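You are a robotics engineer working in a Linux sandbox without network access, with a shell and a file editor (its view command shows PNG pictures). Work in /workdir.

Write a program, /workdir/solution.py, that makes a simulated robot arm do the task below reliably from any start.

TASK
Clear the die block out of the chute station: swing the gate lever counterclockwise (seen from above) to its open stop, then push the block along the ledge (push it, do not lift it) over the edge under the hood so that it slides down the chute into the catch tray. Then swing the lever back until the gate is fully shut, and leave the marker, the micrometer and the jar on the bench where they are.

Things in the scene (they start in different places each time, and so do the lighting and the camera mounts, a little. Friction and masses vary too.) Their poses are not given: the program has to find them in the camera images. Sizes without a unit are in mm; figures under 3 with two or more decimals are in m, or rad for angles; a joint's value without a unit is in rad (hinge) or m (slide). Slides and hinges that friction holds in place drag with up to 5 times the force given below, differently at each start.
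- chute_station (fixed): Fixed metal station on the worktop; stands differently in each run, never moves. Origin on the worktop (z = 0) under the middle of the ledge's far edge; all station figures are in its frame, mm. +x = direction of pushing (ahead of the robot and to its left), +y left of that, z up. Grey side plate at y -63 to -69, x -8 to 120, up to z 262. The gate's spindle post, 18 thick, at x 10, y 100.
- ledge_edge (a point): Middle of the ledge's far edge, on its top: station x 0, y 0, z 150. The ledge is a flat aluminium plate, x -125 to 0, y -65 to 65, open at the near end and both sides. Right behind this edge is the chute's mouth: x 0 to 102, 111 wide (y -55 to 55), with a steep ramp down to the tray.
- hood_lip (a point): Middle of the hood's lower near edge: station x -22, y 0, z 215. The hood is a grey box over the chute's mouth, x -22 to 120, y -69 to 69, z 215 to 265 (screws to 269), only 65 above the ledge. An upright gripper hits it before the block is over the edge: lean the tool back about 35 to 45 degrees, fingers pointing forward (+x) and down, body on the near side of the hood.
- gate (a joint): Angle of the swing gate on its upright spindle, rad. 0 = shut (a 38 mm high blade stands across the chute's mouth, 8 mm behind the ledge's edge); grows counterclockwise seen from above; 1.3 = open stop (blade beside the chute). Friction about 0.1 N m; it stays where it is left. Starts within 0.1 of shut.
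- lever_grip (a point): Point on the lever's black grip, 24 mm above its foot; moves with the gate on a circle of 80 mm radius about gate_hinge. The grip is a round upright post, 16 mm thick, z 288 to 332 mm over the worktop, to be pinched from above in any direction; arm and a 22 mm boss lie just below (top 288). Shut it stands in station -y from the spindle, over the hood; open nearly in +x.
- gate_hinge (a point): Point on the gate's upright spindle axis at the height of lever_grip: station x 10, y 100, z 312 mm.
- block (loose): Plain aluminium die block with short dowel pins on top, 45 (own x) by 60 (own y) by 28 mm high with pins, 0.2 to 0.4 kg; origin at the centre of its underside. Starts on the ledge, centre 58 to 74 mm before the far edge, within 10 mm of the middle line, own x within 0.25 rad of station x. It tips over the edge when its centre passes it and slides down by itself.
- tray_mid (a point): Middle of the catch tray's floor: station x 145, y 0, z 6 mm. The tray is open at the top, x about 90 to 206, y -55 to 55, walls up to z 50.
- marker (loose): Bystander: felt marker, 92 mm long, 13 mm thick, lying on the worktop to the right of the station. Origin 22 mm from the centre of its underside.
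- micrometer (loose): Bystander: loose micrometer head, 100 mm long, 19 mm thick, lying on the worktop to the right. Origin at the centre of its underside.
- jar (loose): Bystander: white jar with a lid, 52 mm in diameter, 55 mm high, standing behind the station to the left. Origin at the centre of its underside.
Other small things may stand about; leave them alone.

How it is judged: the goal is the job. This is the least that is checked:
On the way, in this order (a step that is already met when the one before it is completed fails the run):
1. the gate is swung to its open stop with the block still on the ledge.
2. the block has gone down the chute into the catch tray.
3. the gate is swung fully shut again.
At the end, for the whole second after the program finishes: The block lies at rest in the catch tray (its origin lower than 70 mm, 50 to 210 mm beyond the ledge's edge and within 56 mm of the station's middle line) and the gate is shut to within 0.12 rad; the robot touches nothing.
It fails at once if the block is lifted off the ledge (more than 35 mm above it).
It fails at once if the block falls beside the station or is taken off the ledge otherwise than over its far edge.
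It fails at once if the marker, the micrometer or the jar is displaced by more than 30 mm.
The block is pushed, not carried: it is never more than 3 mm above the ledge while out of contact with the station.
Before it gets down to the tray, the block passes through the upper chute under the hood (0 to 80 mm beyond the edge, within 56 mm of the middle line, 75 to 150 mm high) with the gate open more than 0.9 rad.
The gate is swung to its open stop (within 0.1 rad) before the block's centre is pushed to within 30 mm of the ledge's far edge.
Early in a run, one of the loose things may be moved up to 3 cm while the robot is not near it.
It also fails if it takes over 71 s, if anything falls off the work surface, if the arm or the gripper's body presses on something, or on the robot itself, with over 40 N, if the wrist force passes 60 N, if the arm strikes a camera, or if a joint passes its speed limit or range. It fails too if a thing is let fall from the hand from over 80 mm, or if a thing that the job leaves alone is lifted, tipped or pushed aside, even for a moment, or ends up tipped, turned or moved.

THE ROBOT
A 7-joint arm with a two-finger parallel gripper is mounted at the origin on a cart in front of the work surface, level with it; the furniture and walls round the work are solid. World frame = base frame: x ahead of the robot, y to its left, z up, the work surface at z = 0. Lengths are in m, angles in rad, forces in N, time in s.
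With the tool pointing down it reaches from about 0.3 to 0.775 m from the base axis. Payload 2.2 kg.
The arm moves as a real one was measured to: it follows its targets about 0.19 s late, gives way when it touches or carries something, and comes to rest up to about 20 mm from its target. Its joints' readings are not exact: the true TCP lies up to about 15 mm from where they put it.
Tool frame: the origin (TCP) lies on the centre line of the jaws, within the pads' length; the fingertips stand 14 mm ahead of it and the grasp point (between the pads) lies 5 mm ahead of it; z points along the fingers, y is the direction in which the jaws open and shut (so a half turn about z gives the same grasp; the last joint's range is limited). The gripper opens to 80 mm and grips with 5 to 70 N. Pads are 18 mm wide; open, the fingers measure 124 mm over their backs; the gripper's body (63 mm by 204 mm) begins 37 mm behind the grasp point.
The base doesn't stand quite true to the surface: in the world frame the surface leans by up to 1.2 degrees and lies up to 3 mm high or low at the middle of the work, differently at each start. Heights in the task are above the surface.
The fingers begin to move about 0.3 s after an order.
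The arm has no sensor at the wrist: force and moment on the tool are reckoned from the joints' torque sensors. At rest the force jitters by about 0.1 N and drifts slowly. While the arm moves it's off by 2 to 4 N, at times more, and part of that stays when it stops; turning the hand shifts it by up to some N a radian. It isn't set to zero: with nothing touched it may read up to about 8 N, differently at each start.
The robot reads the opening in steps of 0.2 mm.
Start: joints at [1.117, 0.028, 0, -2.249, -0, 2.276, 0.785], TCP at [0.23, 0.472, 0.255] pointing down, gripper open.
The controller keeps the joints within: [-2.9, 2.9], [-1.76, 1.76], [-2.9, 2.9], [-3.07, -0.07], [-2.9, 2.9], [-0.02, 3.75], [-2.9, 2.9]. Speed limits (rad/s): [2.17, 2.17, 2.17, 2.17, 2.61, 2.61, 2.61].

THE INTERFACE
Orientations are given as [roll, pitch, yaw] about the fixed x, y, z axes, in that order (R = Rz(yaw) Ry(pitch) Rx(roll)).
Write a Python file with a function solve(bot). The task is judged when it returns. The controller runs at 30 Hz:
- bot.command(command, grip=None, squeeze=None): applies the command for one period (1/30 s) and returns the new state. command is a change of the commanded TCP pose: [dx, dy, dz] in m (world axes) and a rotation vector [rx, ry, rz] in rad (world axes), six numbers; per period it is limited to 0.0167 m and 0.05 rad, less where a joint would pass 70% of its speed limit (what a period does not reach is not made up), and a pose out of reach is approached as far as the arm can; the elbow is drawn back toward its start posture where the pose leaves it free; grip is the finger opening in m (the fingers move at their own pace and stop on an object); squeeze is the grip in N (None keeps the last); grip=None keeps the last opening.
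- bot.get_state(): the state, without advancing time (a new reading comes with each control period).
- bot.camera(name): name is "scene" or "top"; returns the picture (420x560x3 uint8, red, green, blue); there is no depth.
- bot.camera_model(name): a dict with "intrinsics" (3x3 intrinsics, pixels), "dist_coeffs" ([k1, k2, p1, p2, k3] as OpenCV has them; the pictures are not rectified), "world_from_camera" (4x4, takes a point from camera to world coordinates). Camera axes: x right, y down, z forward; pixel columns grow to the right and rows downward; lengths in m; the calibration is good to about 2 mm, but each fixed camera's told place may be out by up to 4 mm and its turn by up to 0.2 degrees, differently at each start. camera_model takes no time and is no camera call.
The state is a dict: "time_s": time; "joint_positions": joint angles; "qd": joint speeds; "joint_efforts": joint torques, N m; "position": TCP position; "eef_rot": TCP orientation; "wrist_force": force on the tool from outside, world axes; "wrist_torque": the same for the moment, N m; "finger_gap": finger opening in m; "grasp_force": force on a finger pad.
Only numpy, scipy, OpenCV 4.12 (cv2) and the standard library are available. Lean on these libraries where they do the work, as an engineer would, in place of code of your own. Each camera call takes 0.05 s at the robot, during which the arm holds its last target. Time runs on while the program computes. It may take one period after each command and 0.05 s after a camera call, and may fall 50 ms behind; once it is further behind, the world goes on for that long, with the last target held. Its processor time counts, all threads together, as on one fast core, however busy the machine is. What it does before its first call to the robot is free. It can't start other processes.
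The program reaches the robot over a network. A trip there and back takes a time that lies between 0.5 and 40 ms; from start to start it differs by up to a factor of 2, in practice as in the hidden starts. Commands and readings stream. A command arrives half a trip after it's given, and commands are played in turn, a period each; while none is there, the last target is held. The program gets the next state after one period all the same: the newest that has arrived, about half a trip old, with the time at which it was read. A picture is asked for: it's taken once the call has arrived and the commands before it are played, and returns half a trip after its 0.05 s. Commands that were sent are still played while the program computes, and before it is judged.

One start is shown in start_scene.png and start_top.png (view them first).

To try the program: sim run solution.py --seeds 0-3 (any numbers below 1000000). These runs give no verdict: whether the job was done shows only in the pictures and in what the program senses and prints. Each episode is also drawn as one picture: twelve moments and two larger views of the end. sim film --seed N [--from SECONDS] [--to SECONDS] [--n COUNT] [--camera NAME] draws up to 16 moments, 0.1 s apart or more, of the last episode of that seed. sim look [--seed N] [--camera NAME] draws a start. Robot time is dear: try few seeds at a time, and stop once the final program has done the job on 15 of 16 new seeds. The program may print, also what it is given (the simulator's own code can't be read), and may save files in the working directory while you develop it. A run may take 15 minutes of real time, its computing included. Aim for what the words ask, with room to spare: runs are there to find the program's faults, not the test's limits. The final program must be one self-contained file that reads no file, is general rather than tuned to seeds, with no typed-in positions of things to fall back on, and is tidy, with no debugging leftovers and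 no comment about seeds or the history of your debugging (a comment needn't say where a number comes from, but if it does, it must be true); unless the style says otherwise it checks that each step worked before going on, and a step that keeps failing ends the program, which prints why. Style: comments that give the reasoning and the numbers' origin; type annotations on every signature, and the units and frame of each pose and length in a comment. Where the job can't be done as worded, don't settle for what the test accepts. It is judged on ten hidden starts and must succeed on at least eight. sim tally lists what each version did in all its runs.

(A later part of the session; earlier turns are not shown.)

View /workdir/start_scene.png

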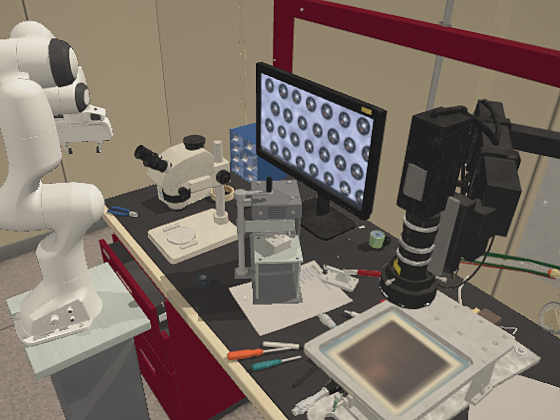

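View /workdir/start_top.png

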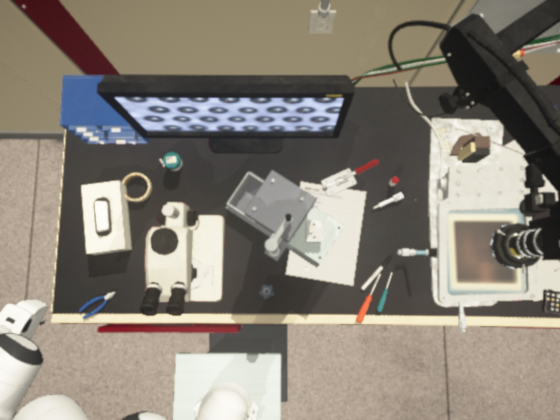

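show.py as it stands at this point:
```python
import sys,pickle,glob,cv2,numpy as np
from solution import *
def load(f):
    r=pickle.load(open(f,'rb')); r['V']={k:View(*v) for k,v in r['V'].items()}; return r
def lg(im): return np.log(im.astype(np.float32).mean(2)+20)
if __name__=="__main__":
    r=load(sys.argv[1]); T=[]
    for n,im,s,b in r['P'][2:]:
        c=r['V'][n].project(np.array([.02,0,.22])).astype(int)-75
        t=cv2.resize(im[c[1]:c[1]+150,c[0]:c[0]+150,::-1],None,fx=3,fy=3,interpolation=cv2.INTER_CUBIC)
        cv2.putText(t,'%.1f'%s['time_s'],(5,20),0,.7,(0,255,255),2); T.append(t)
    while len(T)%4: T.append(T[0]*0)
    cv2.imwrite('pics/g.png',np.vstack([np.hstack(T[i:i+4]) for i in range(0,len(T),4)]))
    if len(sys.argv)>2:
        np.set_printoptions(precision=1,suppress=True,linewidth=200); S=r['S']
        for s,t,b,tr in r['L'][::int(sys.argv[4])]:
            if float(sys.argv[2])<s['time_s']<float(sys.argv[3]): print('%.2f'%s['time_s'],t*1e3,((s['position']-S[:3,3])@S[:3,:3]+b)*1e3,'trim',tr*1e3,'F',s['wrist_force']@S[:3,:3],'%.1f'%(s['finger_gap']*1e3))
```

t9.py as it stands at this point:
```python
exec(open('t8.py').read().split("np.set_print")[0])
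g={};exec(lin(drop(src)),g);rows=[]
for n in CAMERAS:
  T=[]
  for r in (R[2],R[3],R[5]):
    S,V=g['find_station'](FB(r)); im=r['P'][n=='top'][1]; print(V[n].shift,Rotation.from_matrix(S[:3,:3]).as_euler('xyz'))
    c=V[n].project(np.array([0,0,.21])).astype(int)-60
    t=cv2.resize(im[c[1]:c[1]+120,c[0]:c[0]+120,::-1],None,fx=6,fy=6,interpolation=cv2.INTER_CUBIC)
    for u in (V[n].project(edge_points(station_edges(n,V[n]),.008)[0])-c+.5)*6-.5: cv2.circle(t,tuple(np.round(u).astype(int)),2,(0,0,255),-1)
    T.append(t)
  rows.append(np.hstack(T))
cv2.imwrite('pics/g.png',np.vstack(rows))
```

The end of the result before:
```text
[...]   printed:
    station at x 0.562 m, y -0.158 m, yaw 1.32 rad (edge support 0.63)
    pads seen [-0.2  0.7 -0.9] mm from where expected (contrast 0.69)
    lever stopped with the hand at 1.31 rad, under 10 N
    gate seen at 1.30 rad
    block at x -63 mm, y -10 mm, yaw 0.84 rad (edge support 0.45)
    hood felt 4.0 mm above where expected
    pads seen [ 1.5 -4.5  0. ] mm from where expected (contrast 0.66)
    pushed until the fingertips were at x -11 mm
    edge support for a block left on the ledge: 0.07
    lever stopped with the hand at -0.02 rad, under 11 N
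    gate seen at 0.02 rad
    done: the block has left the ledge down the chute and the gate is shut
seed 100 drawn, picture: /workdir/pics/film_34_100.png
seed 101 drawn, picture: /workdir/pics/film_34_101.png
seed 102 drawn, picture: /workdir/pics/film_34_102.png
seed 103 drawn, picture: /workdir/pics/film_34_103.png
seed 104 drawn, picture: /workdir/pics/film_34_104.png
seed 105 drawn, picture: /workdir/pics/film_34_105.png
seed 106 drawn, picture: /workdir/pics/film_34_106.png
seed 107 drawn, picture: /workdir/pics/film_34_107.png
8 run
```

```bash
cd /workdir; python3 - <<'E'
from show import *
r=load('data/r1799214998047908205.pkl');lim=np.array([2.17]*4+[2.61]*3)
q=np.array([abs(l[0]['qd'])/lim for l in r['L']]);t=np.array([l[0]['time_s'] for l in r['L']])
for j in range(7): print(j+1,round(q[:,j].max(),2),round(t[q[:,j].argmax()],1),r['L'][q[:,j].argmax()][1].round(2))
Q=np.array([l[0]['joint_positions'] for l in r['L']]);print(Q.min(0).round(2),Q.max(0).round(2))
E
cat > ends.py <<'E'
import sys,cv2,glob,numpy as np
T=[]
for s in sys.argv[1:]:
    im=cv2.imread(sorted(glob.glob(f'pics/film_*_{s}.png'))[-1])
    a=cv2.resize(im[675+150:675+310,190:390],None,fx=2.5,fy=2.5,interpolation=cv2.INTER_CUBIC); b=cv2.resize(im[675+170:675+330,600+220:600+380],None,fx=2.5,fy=2.5,interpolation=cv2.INTER_CUBIC)
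    t=np.hstack([a,b]); cv2.putText(t,s,(5,25),0,.8,(0,255,255),2); T.append(t)
cv2.imwrite('pics/g.png',np.vstack([np.hstack(T[i:i+2]) for i in range(0,len(T),2)]))
E
python3 ends.py 100 101 102 103 104 105 106 107
```

View /workdir/pics/g.png

View /workdir/pics/film_34_103.png

```text
1 0.28 30.1 [0.17 0.22 0.45]
2 0.63 29.9 [0.1  0.17 0.43]
3 0.39 16.5 [0.11 0.12 0.42]
4 0.41 29.7 [0.06 0.13 0.42]
5 0.38 16.8 [0.05 0.04 0.39]
6 0.37 1.2 [0.53 0.4  0.4 ]
7 0.54 6.0 [-0.02  0.03  0.37]
[-0.85 -0.75 -0.67 -2.33 -0.21  1.57 -1.55] [ 1.12  0.55  0.49 -1.71  0.82  2.28  0.94]
```

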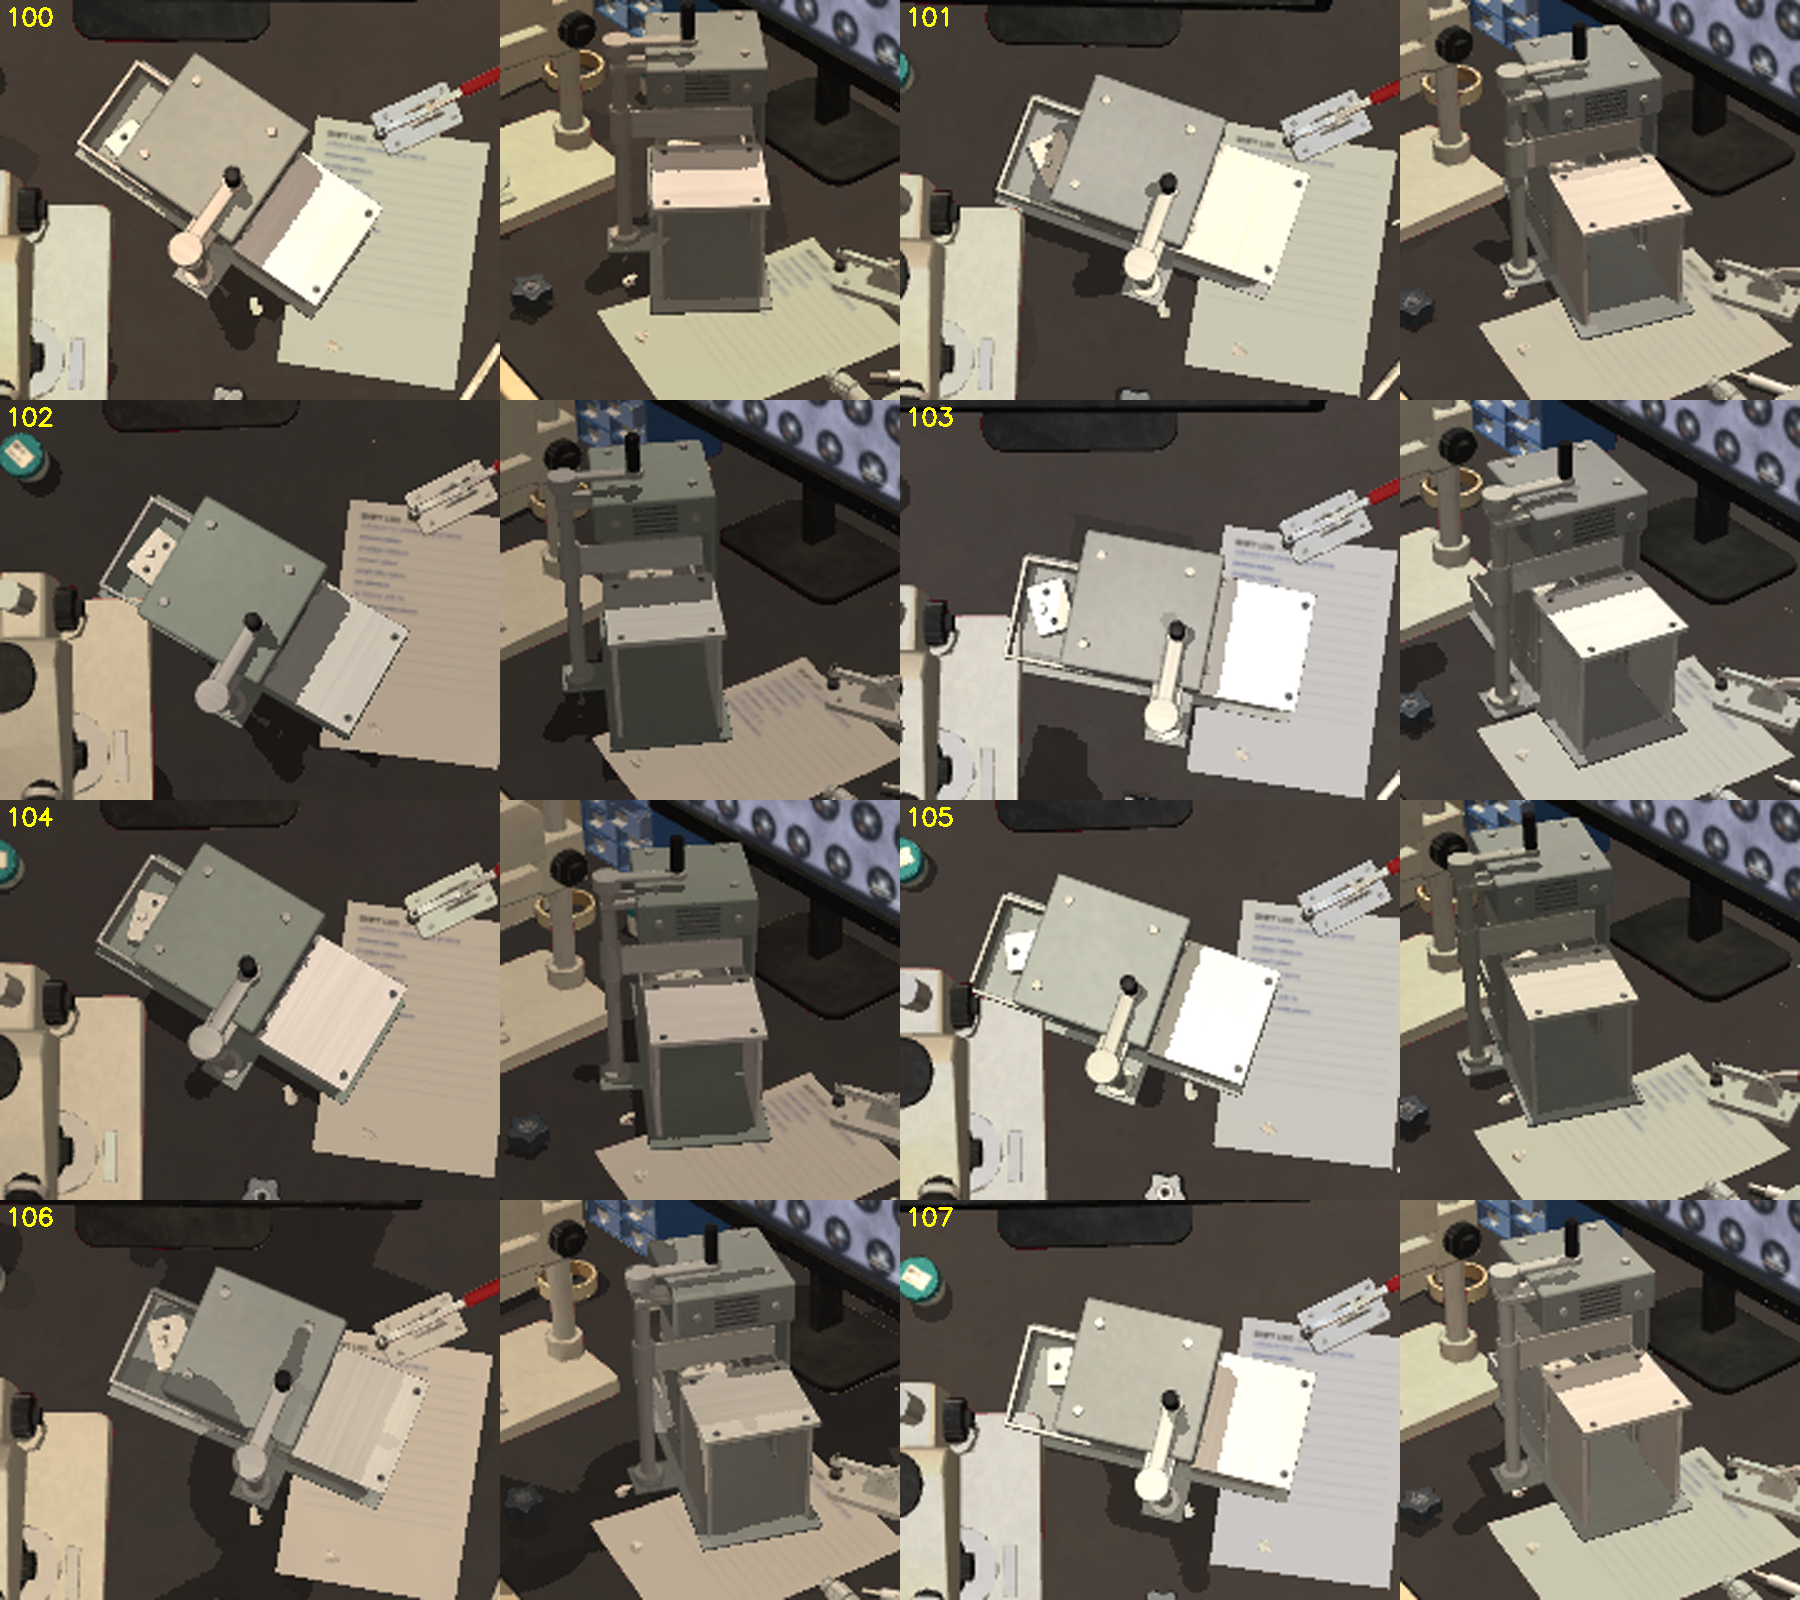

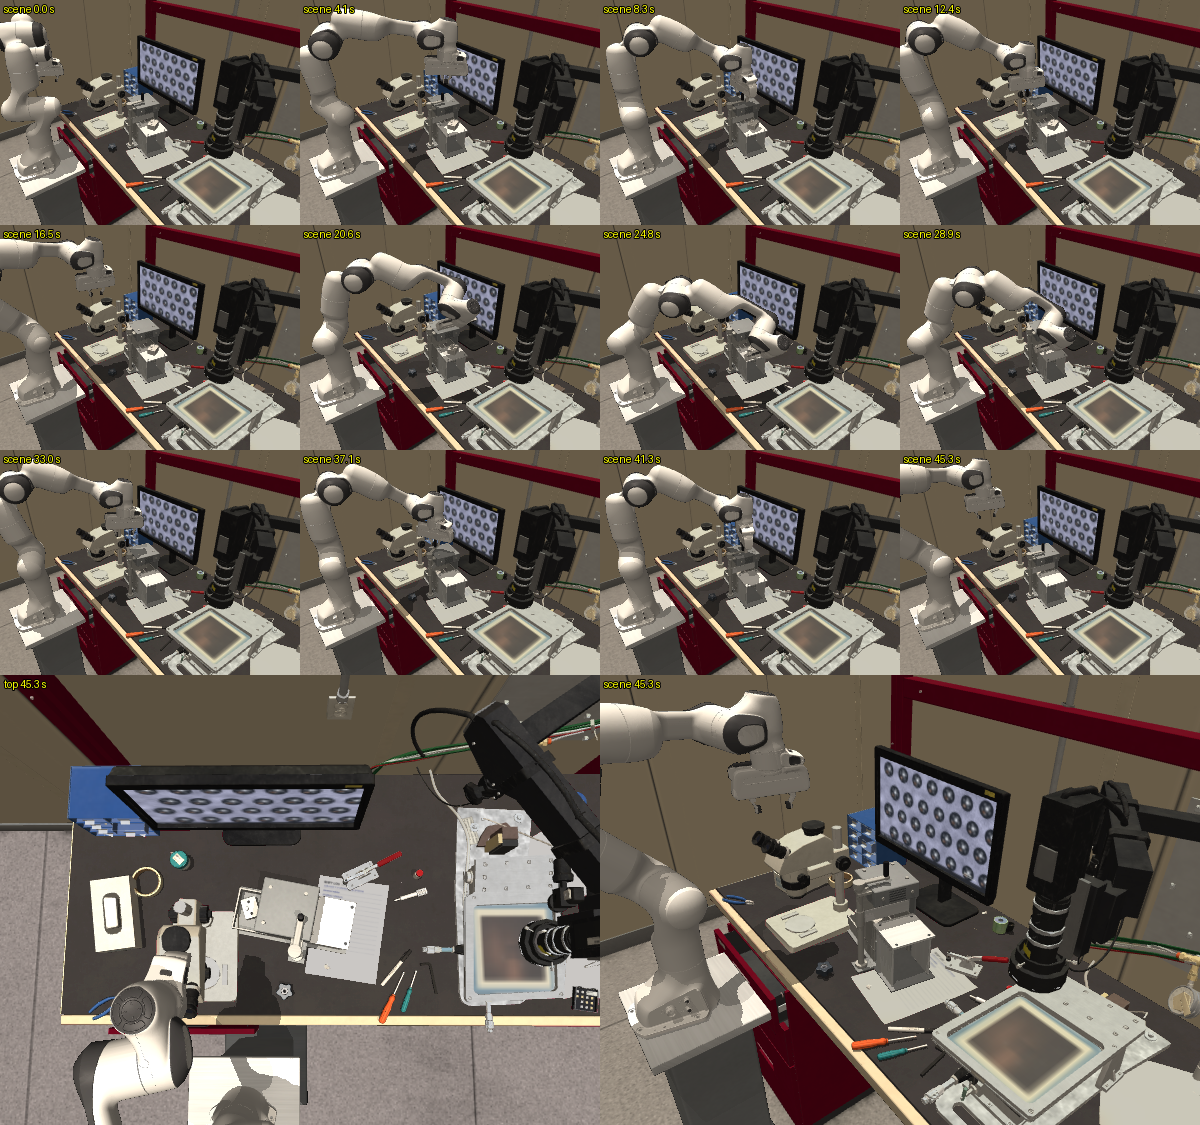

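```bash
cd /workdir; sim run solution.py --seeds 108-115 | grep -v drawn; python3 ends.py 108 109 110 111 112 113 114 115; sim tally
```

View /workdir/pics/g.png

```text
seed 108: ran (47.27 s, 0.76 s of it while the program computed)
  peaks (forces smoothed over 0.04 s; joint_speed as a share of its limit): {'wrist_N': 10.59, 'joint_speed': 0.52}
  printed:
    station at x 0.569 m, y -0.147 m, yaw 1.12 rad (edge support 0.68)
    pads seen [-0.6  2.7 -2.2] mm from where expected (contrast 0.61)
    lever stopped with the hand at 1.28 rad, under 9 N
    gate seen at 1.29 rad
    block at x -67 mm, y -8 mm, yaw 0.82 rad (edge support 0.52)
    hood felt 4.4 mm above where expected
    pads seen [-5.  -0.5  0. ] mm from where expected (contrast 0.66)
    pushed until the fingertips were at x -11 mm
    edge support for a block left on the ledge: 0.04
    lever stopped with the hand at -0.02 rad, under 9 N
    gate seen at -0.06 rad
    done: the block has left the ledge down the chute and the gate is shut
seed 109: ran (45.83 s, 0.7 s of it while the program computed)
  peaks (forces smoothed over 0.04 s; joint_speed as a share of its limit): {'wrist_N': 10.06, 'joint_speed': 0.53}
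  printed:
    station at x 0.551 m, y -0.125 m, yaw 1.12 rad (edge support 0.64)
    pads seen [-0.1  4.1 -1.8] mm from where expected (contrast 0.65)
    lever stopped with the hand at 1.28 rad, under 8 N
    gate seen at 1.29 rad
    block at x -59 mm, y -7 mm, yaw 0.63 rad (edge support 0.45)
    hood felt 3.6 mm above where expected
    pads seen [-3.5 -0.5  0. ] mm from where expected (contrast 0.67)
    pushed until the fingertips were at x -11 mm
    edge support for a block left on the ledge: 0.07
    lever stopped with the hand at -0.03 rad, under 14 N
    gate seen at -0.06 rad
    done: the block has left the ledge down the chute and the gate is shut
seed 110: ran (47.61 s, 0.74 s of it while the program computed)
  peaks (forces smoothed over 0.04 s; joint_speed as a share of its limit): {'wrist_N': 10.92, 'joint_speed': 0.52}
  printed:
    station at x 0.571 m, y -0.156 m, yaw 1.20 rad (edge support 0.61)
    pads seen [ 0.4  6.2 -3.1] mm from where expected (contrast 0.57)
    lever stopped with the hand at 1.28 rad, under 16 N
    gate seen at 1.32 rad
    block at x -71 mm, y 6 mm, yaw 0.73 rad (edge support 0.33)
    hood felt 3.0 mm above where expected
    pads seen [-8.  -0.5  0. ] mm from where expected (contrast 0.62)
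    pushed until the fingertips were at x -11 mm
    edge support for a block left on the ledge: 0.04
    lever stopped with the hand at -0.05 rad, under 9 N
    gate seen at -0.04 rad
    done: the block has left the ledge down the chute and the gate is shut
seed 111: ran (45.58 s, 0.73 s of it while the program computed)
  peaks (forces smoothed over 0.04 s; joint_speed as a share of its limit): {'wrist_N': 11.95, 'joint_speed': 0.61}
  printed:
    station at x 0.529 m, y -0.188 m, yaw 1.28 rad (edge support 0.57)
    pads seen [-0.2  2.8 -2.2] mm from where expected (contrast 0.51)
    lever stopped with the hand at 1.35 rad, under 9 N
    gate seen at 1.32 rad
    block at x -56 mm, y -8 mm, yaw 0.87 rad (edge support 0.31)
    hood felt 2.1 mm above where expected
    pads seen [ 1. -6.  0.] mm from where expected (contrast 0.64)
    pushed until the fingertips were at x -11 mm
    edge support for a block left on the ledge: 0.04
    lever stopped with the hand at 0.01 rad, under 9 N
    gate seen at 0.03 rad
    done: the block has left the ledge down the chute and the gate is shut
seed 112: ran (45.59 s, 0.68 s of it while the program computed)
  peaks (forces smoothed over 0.04 s; joint_speed as a share of its limit): {'wrist_N': 9.63, 'joint_speed': 0.59}
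  printed:
    station at x 0.528 m, y -0.120 m, yaw 0.96 rad (edge support 0.64)
    pads seen [1.3 3.5 2.2] mm from where expected (contrast 0.55)
    lever stopped with the hand at 1.23 rad, under 13 N
    gate seen at 1.29 rad
    block at x -70 mm, y -0 mm, yaw 0.47 rad (edge support 0.48)
    hood felt 5.3 mm above where expected
    pads seen [-3.  3.  0.] mm from where expected (contrast 0.64)
    pushed until the fingertips were at x -11 mm
    edge support for a block left on the ledge: 0.04
    lever stopped with the hand at -0.04 rad, under 9 N
    gate seen at -0.05 rad
    done: the block has left the ledge down the chute and the gate is shut
seed 113: ran (45.75 s, 0.68 s of it while the program computed)
  peaks (forces smoothed over 0.04 s; joint_speed as a share of its limit): {'wrist_N': 11.16, 'joint_speed': 0.61}
  printed:
    station at x 0.527 m, y -0.183 m, yaw 1.26 rad (edge support 0.62)
    pads seen [1.3 3.3 0. ] mm from where expected (contrast 0.68)
    lever stopped with the hand at 1.28 rad, under 6 N
    gate seen at 1.29 rad
    block at x -64 mm, y 6 mm, yaw 0.41 rad (edge support 0.44)
    hood felt 5.7 mm above where expected
    pads seen [ 3.5 -2.5  0. ] mm from where expected (contrast 0.58)
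    pushed until the fingertips were at x -11 mm
    edge support for a block left on the ledge: 0.04
    lever stopped with the hand at -0.06 rad, under 10 N
    gate seen at 0.05 rad
    done: the block has left the ledge down the chute and the gate is shut
seed 114: ran (45.97 s, 0.73 s of it while the program computed)
  peaks (forces smoothed over 0.04 s; joint_speed as a share of its limit): {'wrist_N': 12.06, 'joint_speed': 0.56}
  printed:
    station at x 0.524 m, y -0.179 m, yaw 1.21 rad (edge support 0.63)
    pads seen [2.1 5.1 0.9] mm from where expected (contrast 0.66)
    lever stopped with the hand at 1.28 rad, under 11 N
    gate seen at 1.33 rad
    block at x -69 mm, y -9 mm, yaw 0.83 rad (edge support 0.53)
    hood felt 2.5 mm above where expected
    pads seen [-0.5 -0.5  0. ] mm from where expected (contrast 0.68)
    pushed until the fingertips were at x -11 mm
    edge support for a block left on the ledge: 0.06
    lever stopped with the hand at 0.00 rad, under 11 N
    gate seen at 0.01 rad
    done: the block has left the ledge down the chute and the gate is shut
seed 115: ran (45.83 s, 0.67 s of it while the program computed)
  peaks (forces smoothed over 0.04 s; joint_speed as a share of its limit): {'wrist_N': 11.08, 'joint_speed': 0.6}
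  printed:
    station at x 0.563 m, y -0.148 m, yaw 1.36 rad (edge support 0.56)
    pads seen [ 0.2  1.  -0.4] mm from where expected (contrast 0.52)
    lever stopped with the hand at 1.30 rad, under 7 N
    gate seen at 1.30 rad
    block at x -68 mm, y -9 mm, yaw 0.58 rad (edge support 0.54)
    hood felt 3.4 mm above where expected
    pads seen [ 0. -3.  0.] mm from where expected (contrast 0.66)
    pushed until the fingertips were at x -11 mm
    edge support for a block left on the ledge: 0.04
    lever stopped with the hand at -0.02 rad, under 10 N
    gate seen at 0.02 rad
    done: the block has left the ledge down the chute and the gate is shut
8 run
version 1, grab.py: 12 runs, on seeds 0-11; peak wrist force 0 N, highest fall 0 mm, largest shift of a thing to be left alone 0 mm
version 2, exp1.py: 2 runs, on seeds 0-1; peak wrist force 12 N, highest fall 0 mm, largest shift of a thing to be left alone 0 mm
version 3, dev.py: 2 runs, on seeds 0-1; peak wrist force 16 N, highest fall 49 mm, largest shift of a thing to be left alone 0 mm
version 4, dev.py: 4 runs, on seeds 0,2-3,11; peak wrist force 12 N, highest fall 52 mm, largest shift of a thing to be left alone 0 mm
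version 5, fault.py: 2 runs, on seeds 0-1; peak wrist force 12 N, highest fall 51 mm, largest shift of a thing to be left alone 0 mm
version 6, dev.py: 4 runs, on seeds 2,11,20-21; peak wrist force 15 N, highest fall 57 mm, largest shift of a thing to be left alone 0 mm
version 7, solution.py as it stands: 16 runs, on seeds 100-115; peak wrist force 12 N, highest fall 55 mm, largest shift of a thing to be left alone 0 mm
```

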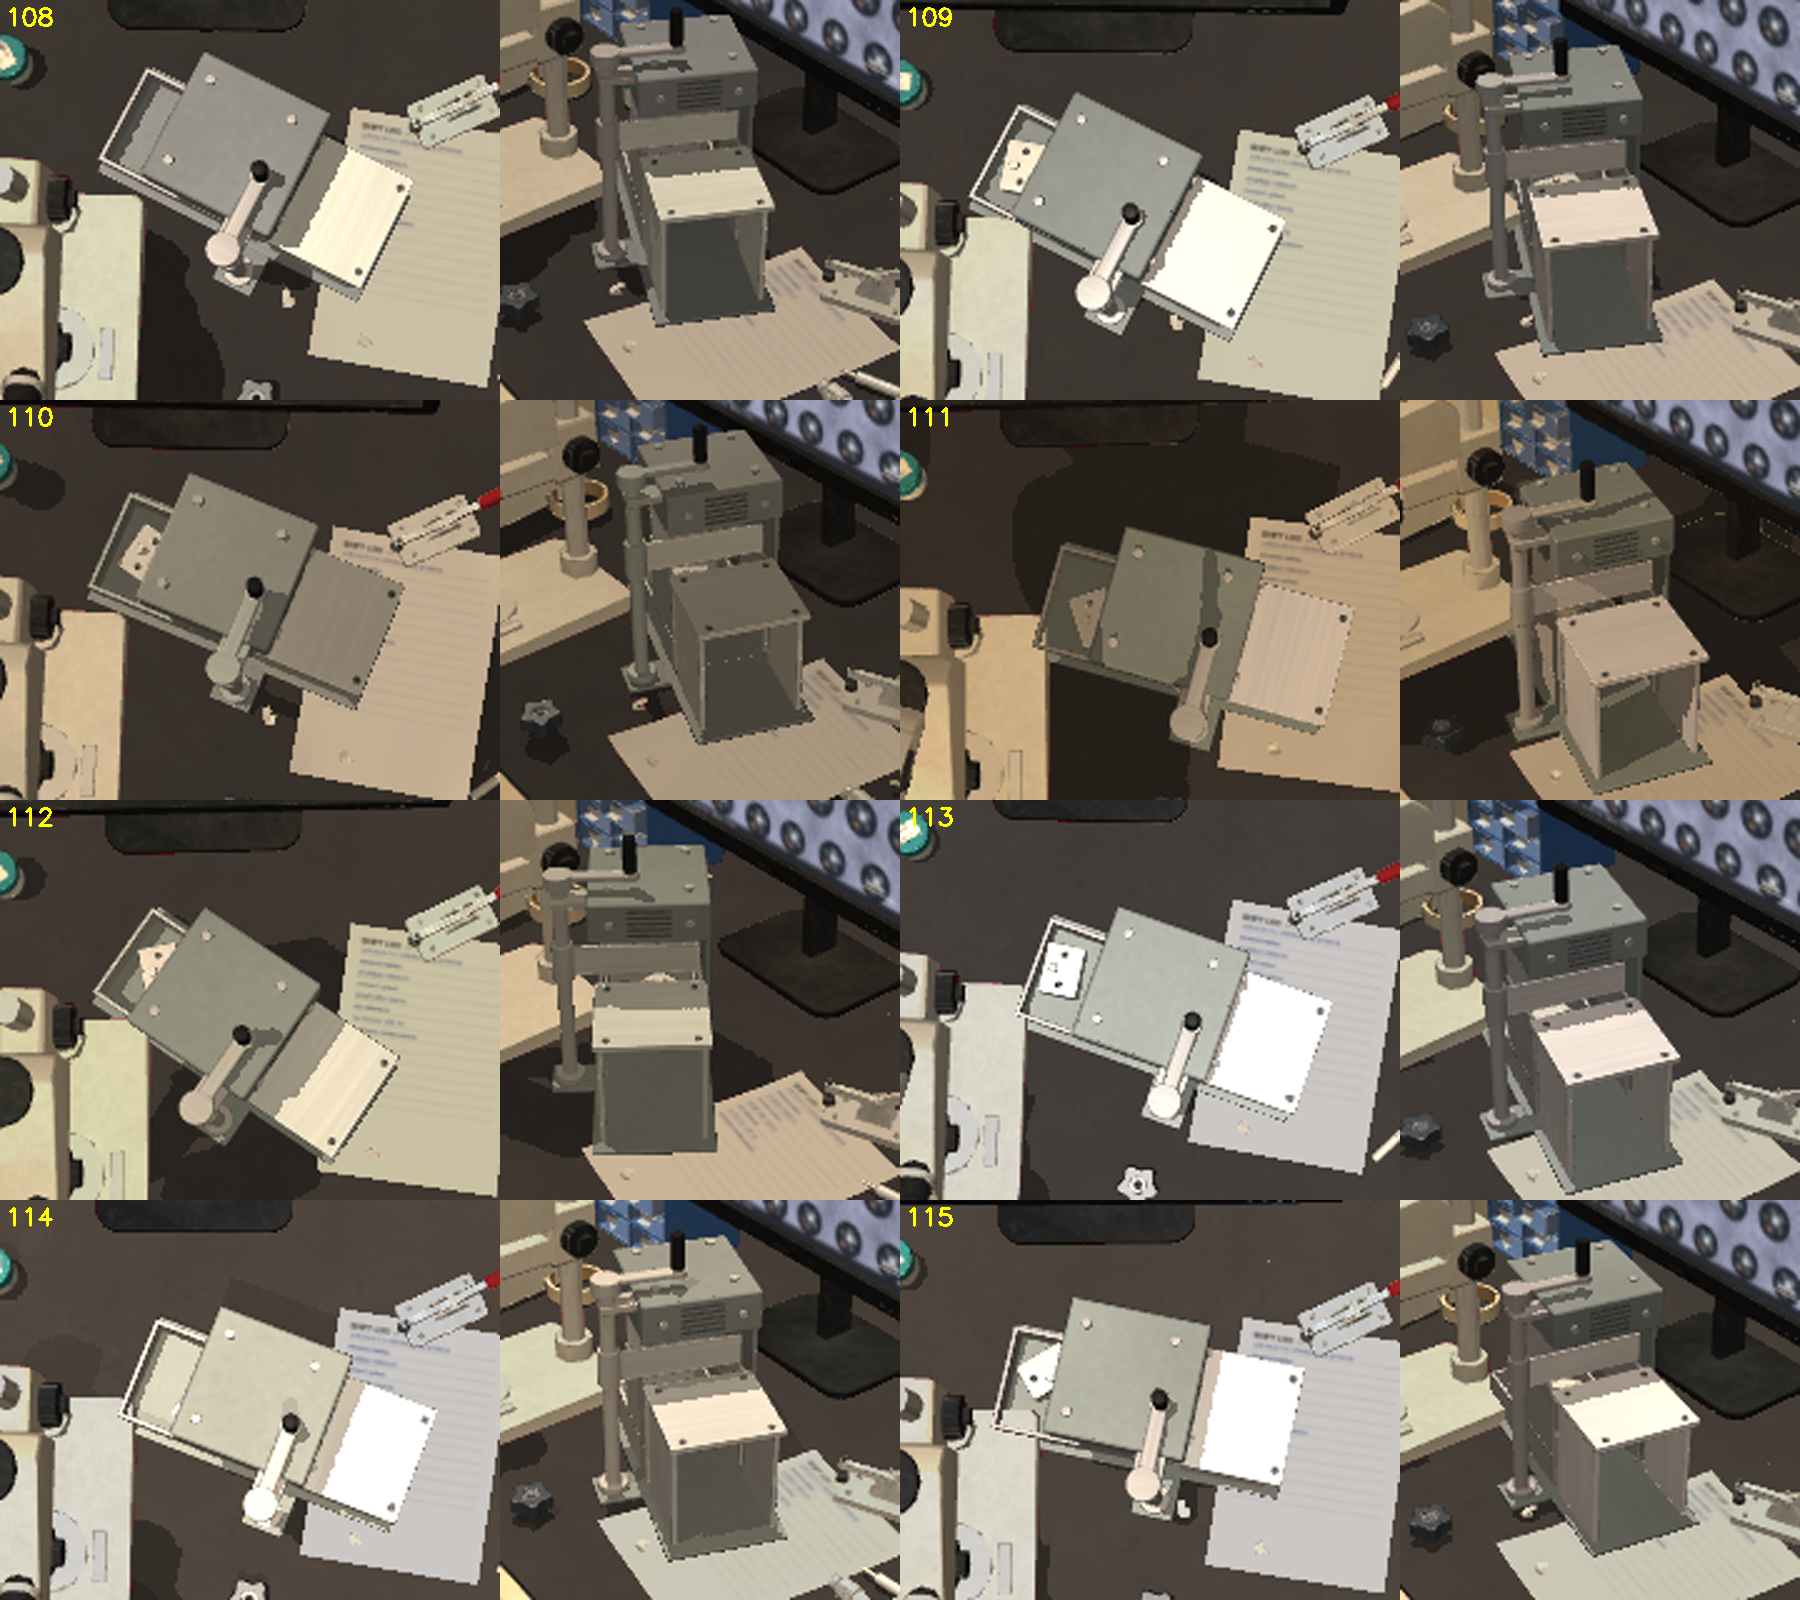

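```bash
cd /workdir; for s in 108 114; do sim film --seed $s --from 32.5 --to 34 --n 2 --camera scene; done; python3 -c "
import cv2,glob,os
for f in sorted(glob.glob('pics/*'),key=os.path.getmtime)[-2:]: print(f,cv2.imread(f).shape)"
```

```text
picture: /workdir/pics/part_0_108.png
picture: /workdir/pics/part_1_114.png
pics/part_0_108.png (450, 1200, 3)
pics/part_1_114.png (450, 1200, 3)
```

```bash
cd /workdir; python3 -c "
import cv2,numpy as np
cv2.imwrite('pics/g.png',np.hstack([cv2.resize(cv2.imread(f)[180:340,820:980],None,fx=6,fy=6,interpolation=cv2.INTER_CUBIC) for f in ('pics/part_0_108.png','pics/part_1_114.png')]))"
mkdir -p devtools; mv grab.py view.py vis.py t[0-9].py exp1.py pushsim.py tail.py dev.py fault.py show.py looks.py ends.py devtools/; rm -rf __pycache__; sim tally | tail -1
```

View /workdir/pics/g.png

```text
version 7, solution.py as it stands: 16 runs, on seeds 100-115; peak wrist force 12 N, highest fall 55 mm, largest shift of a thing to be left alone 0 mm
```

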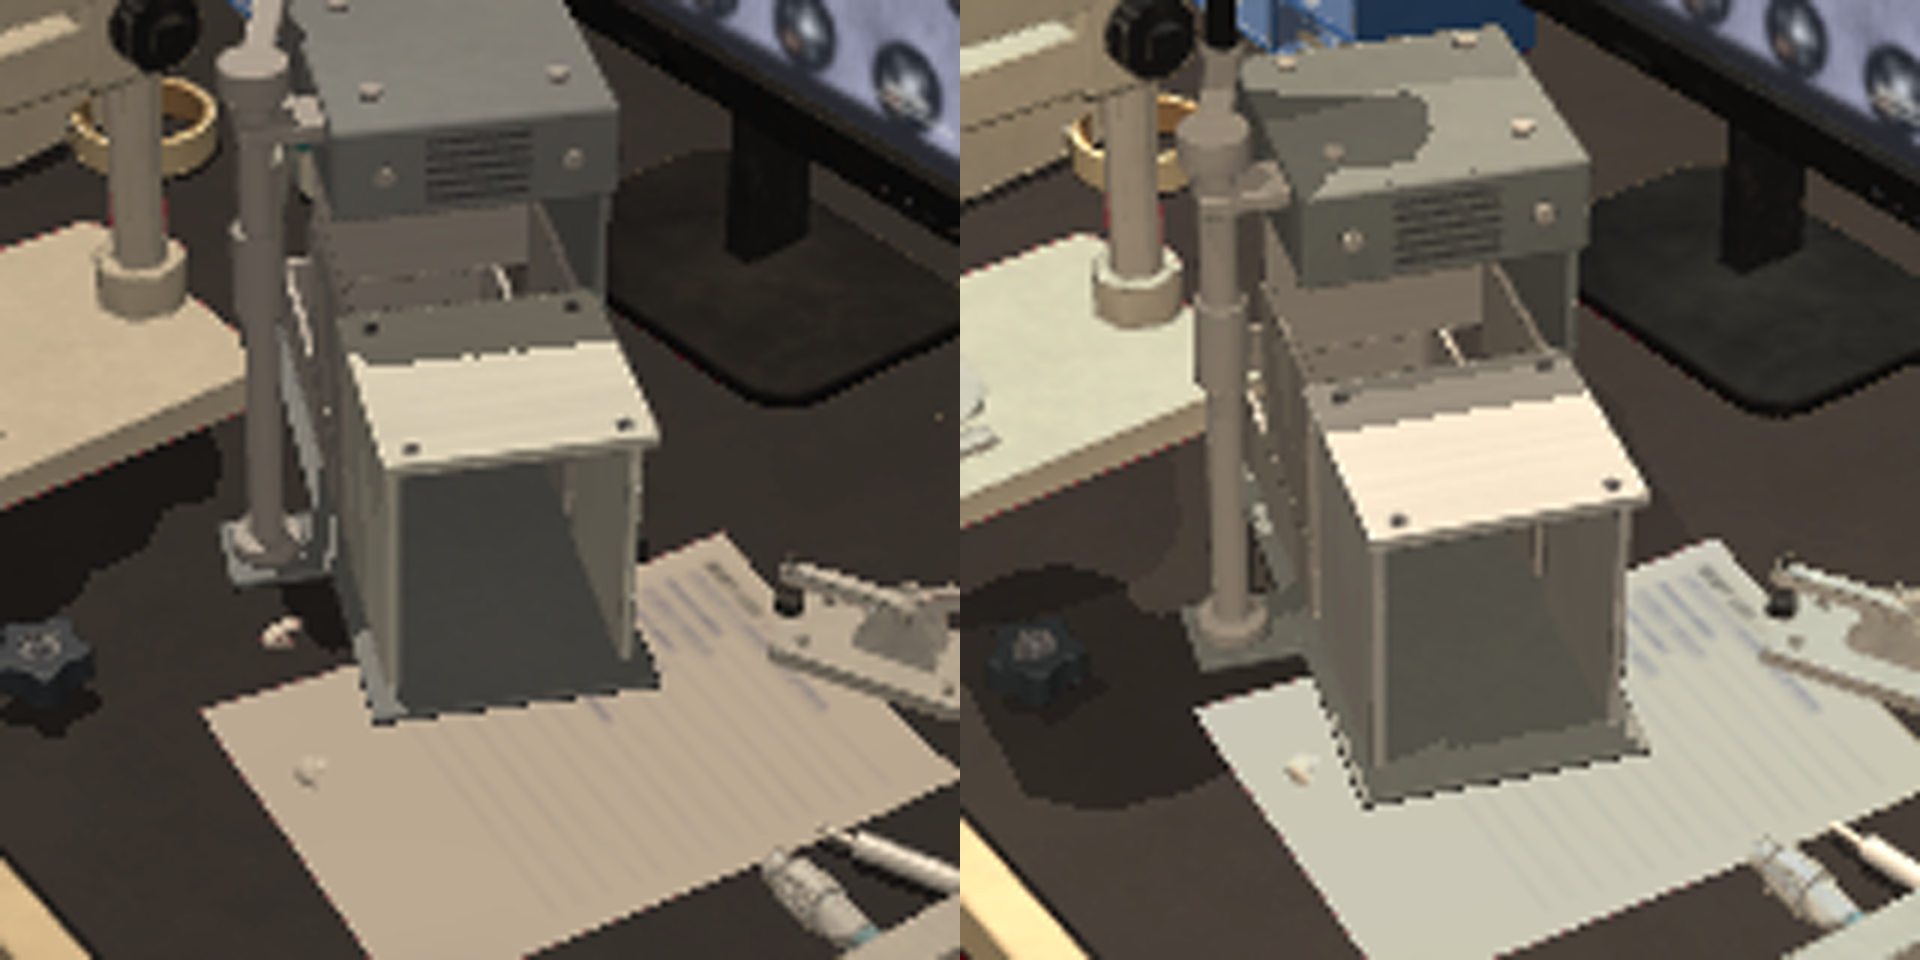

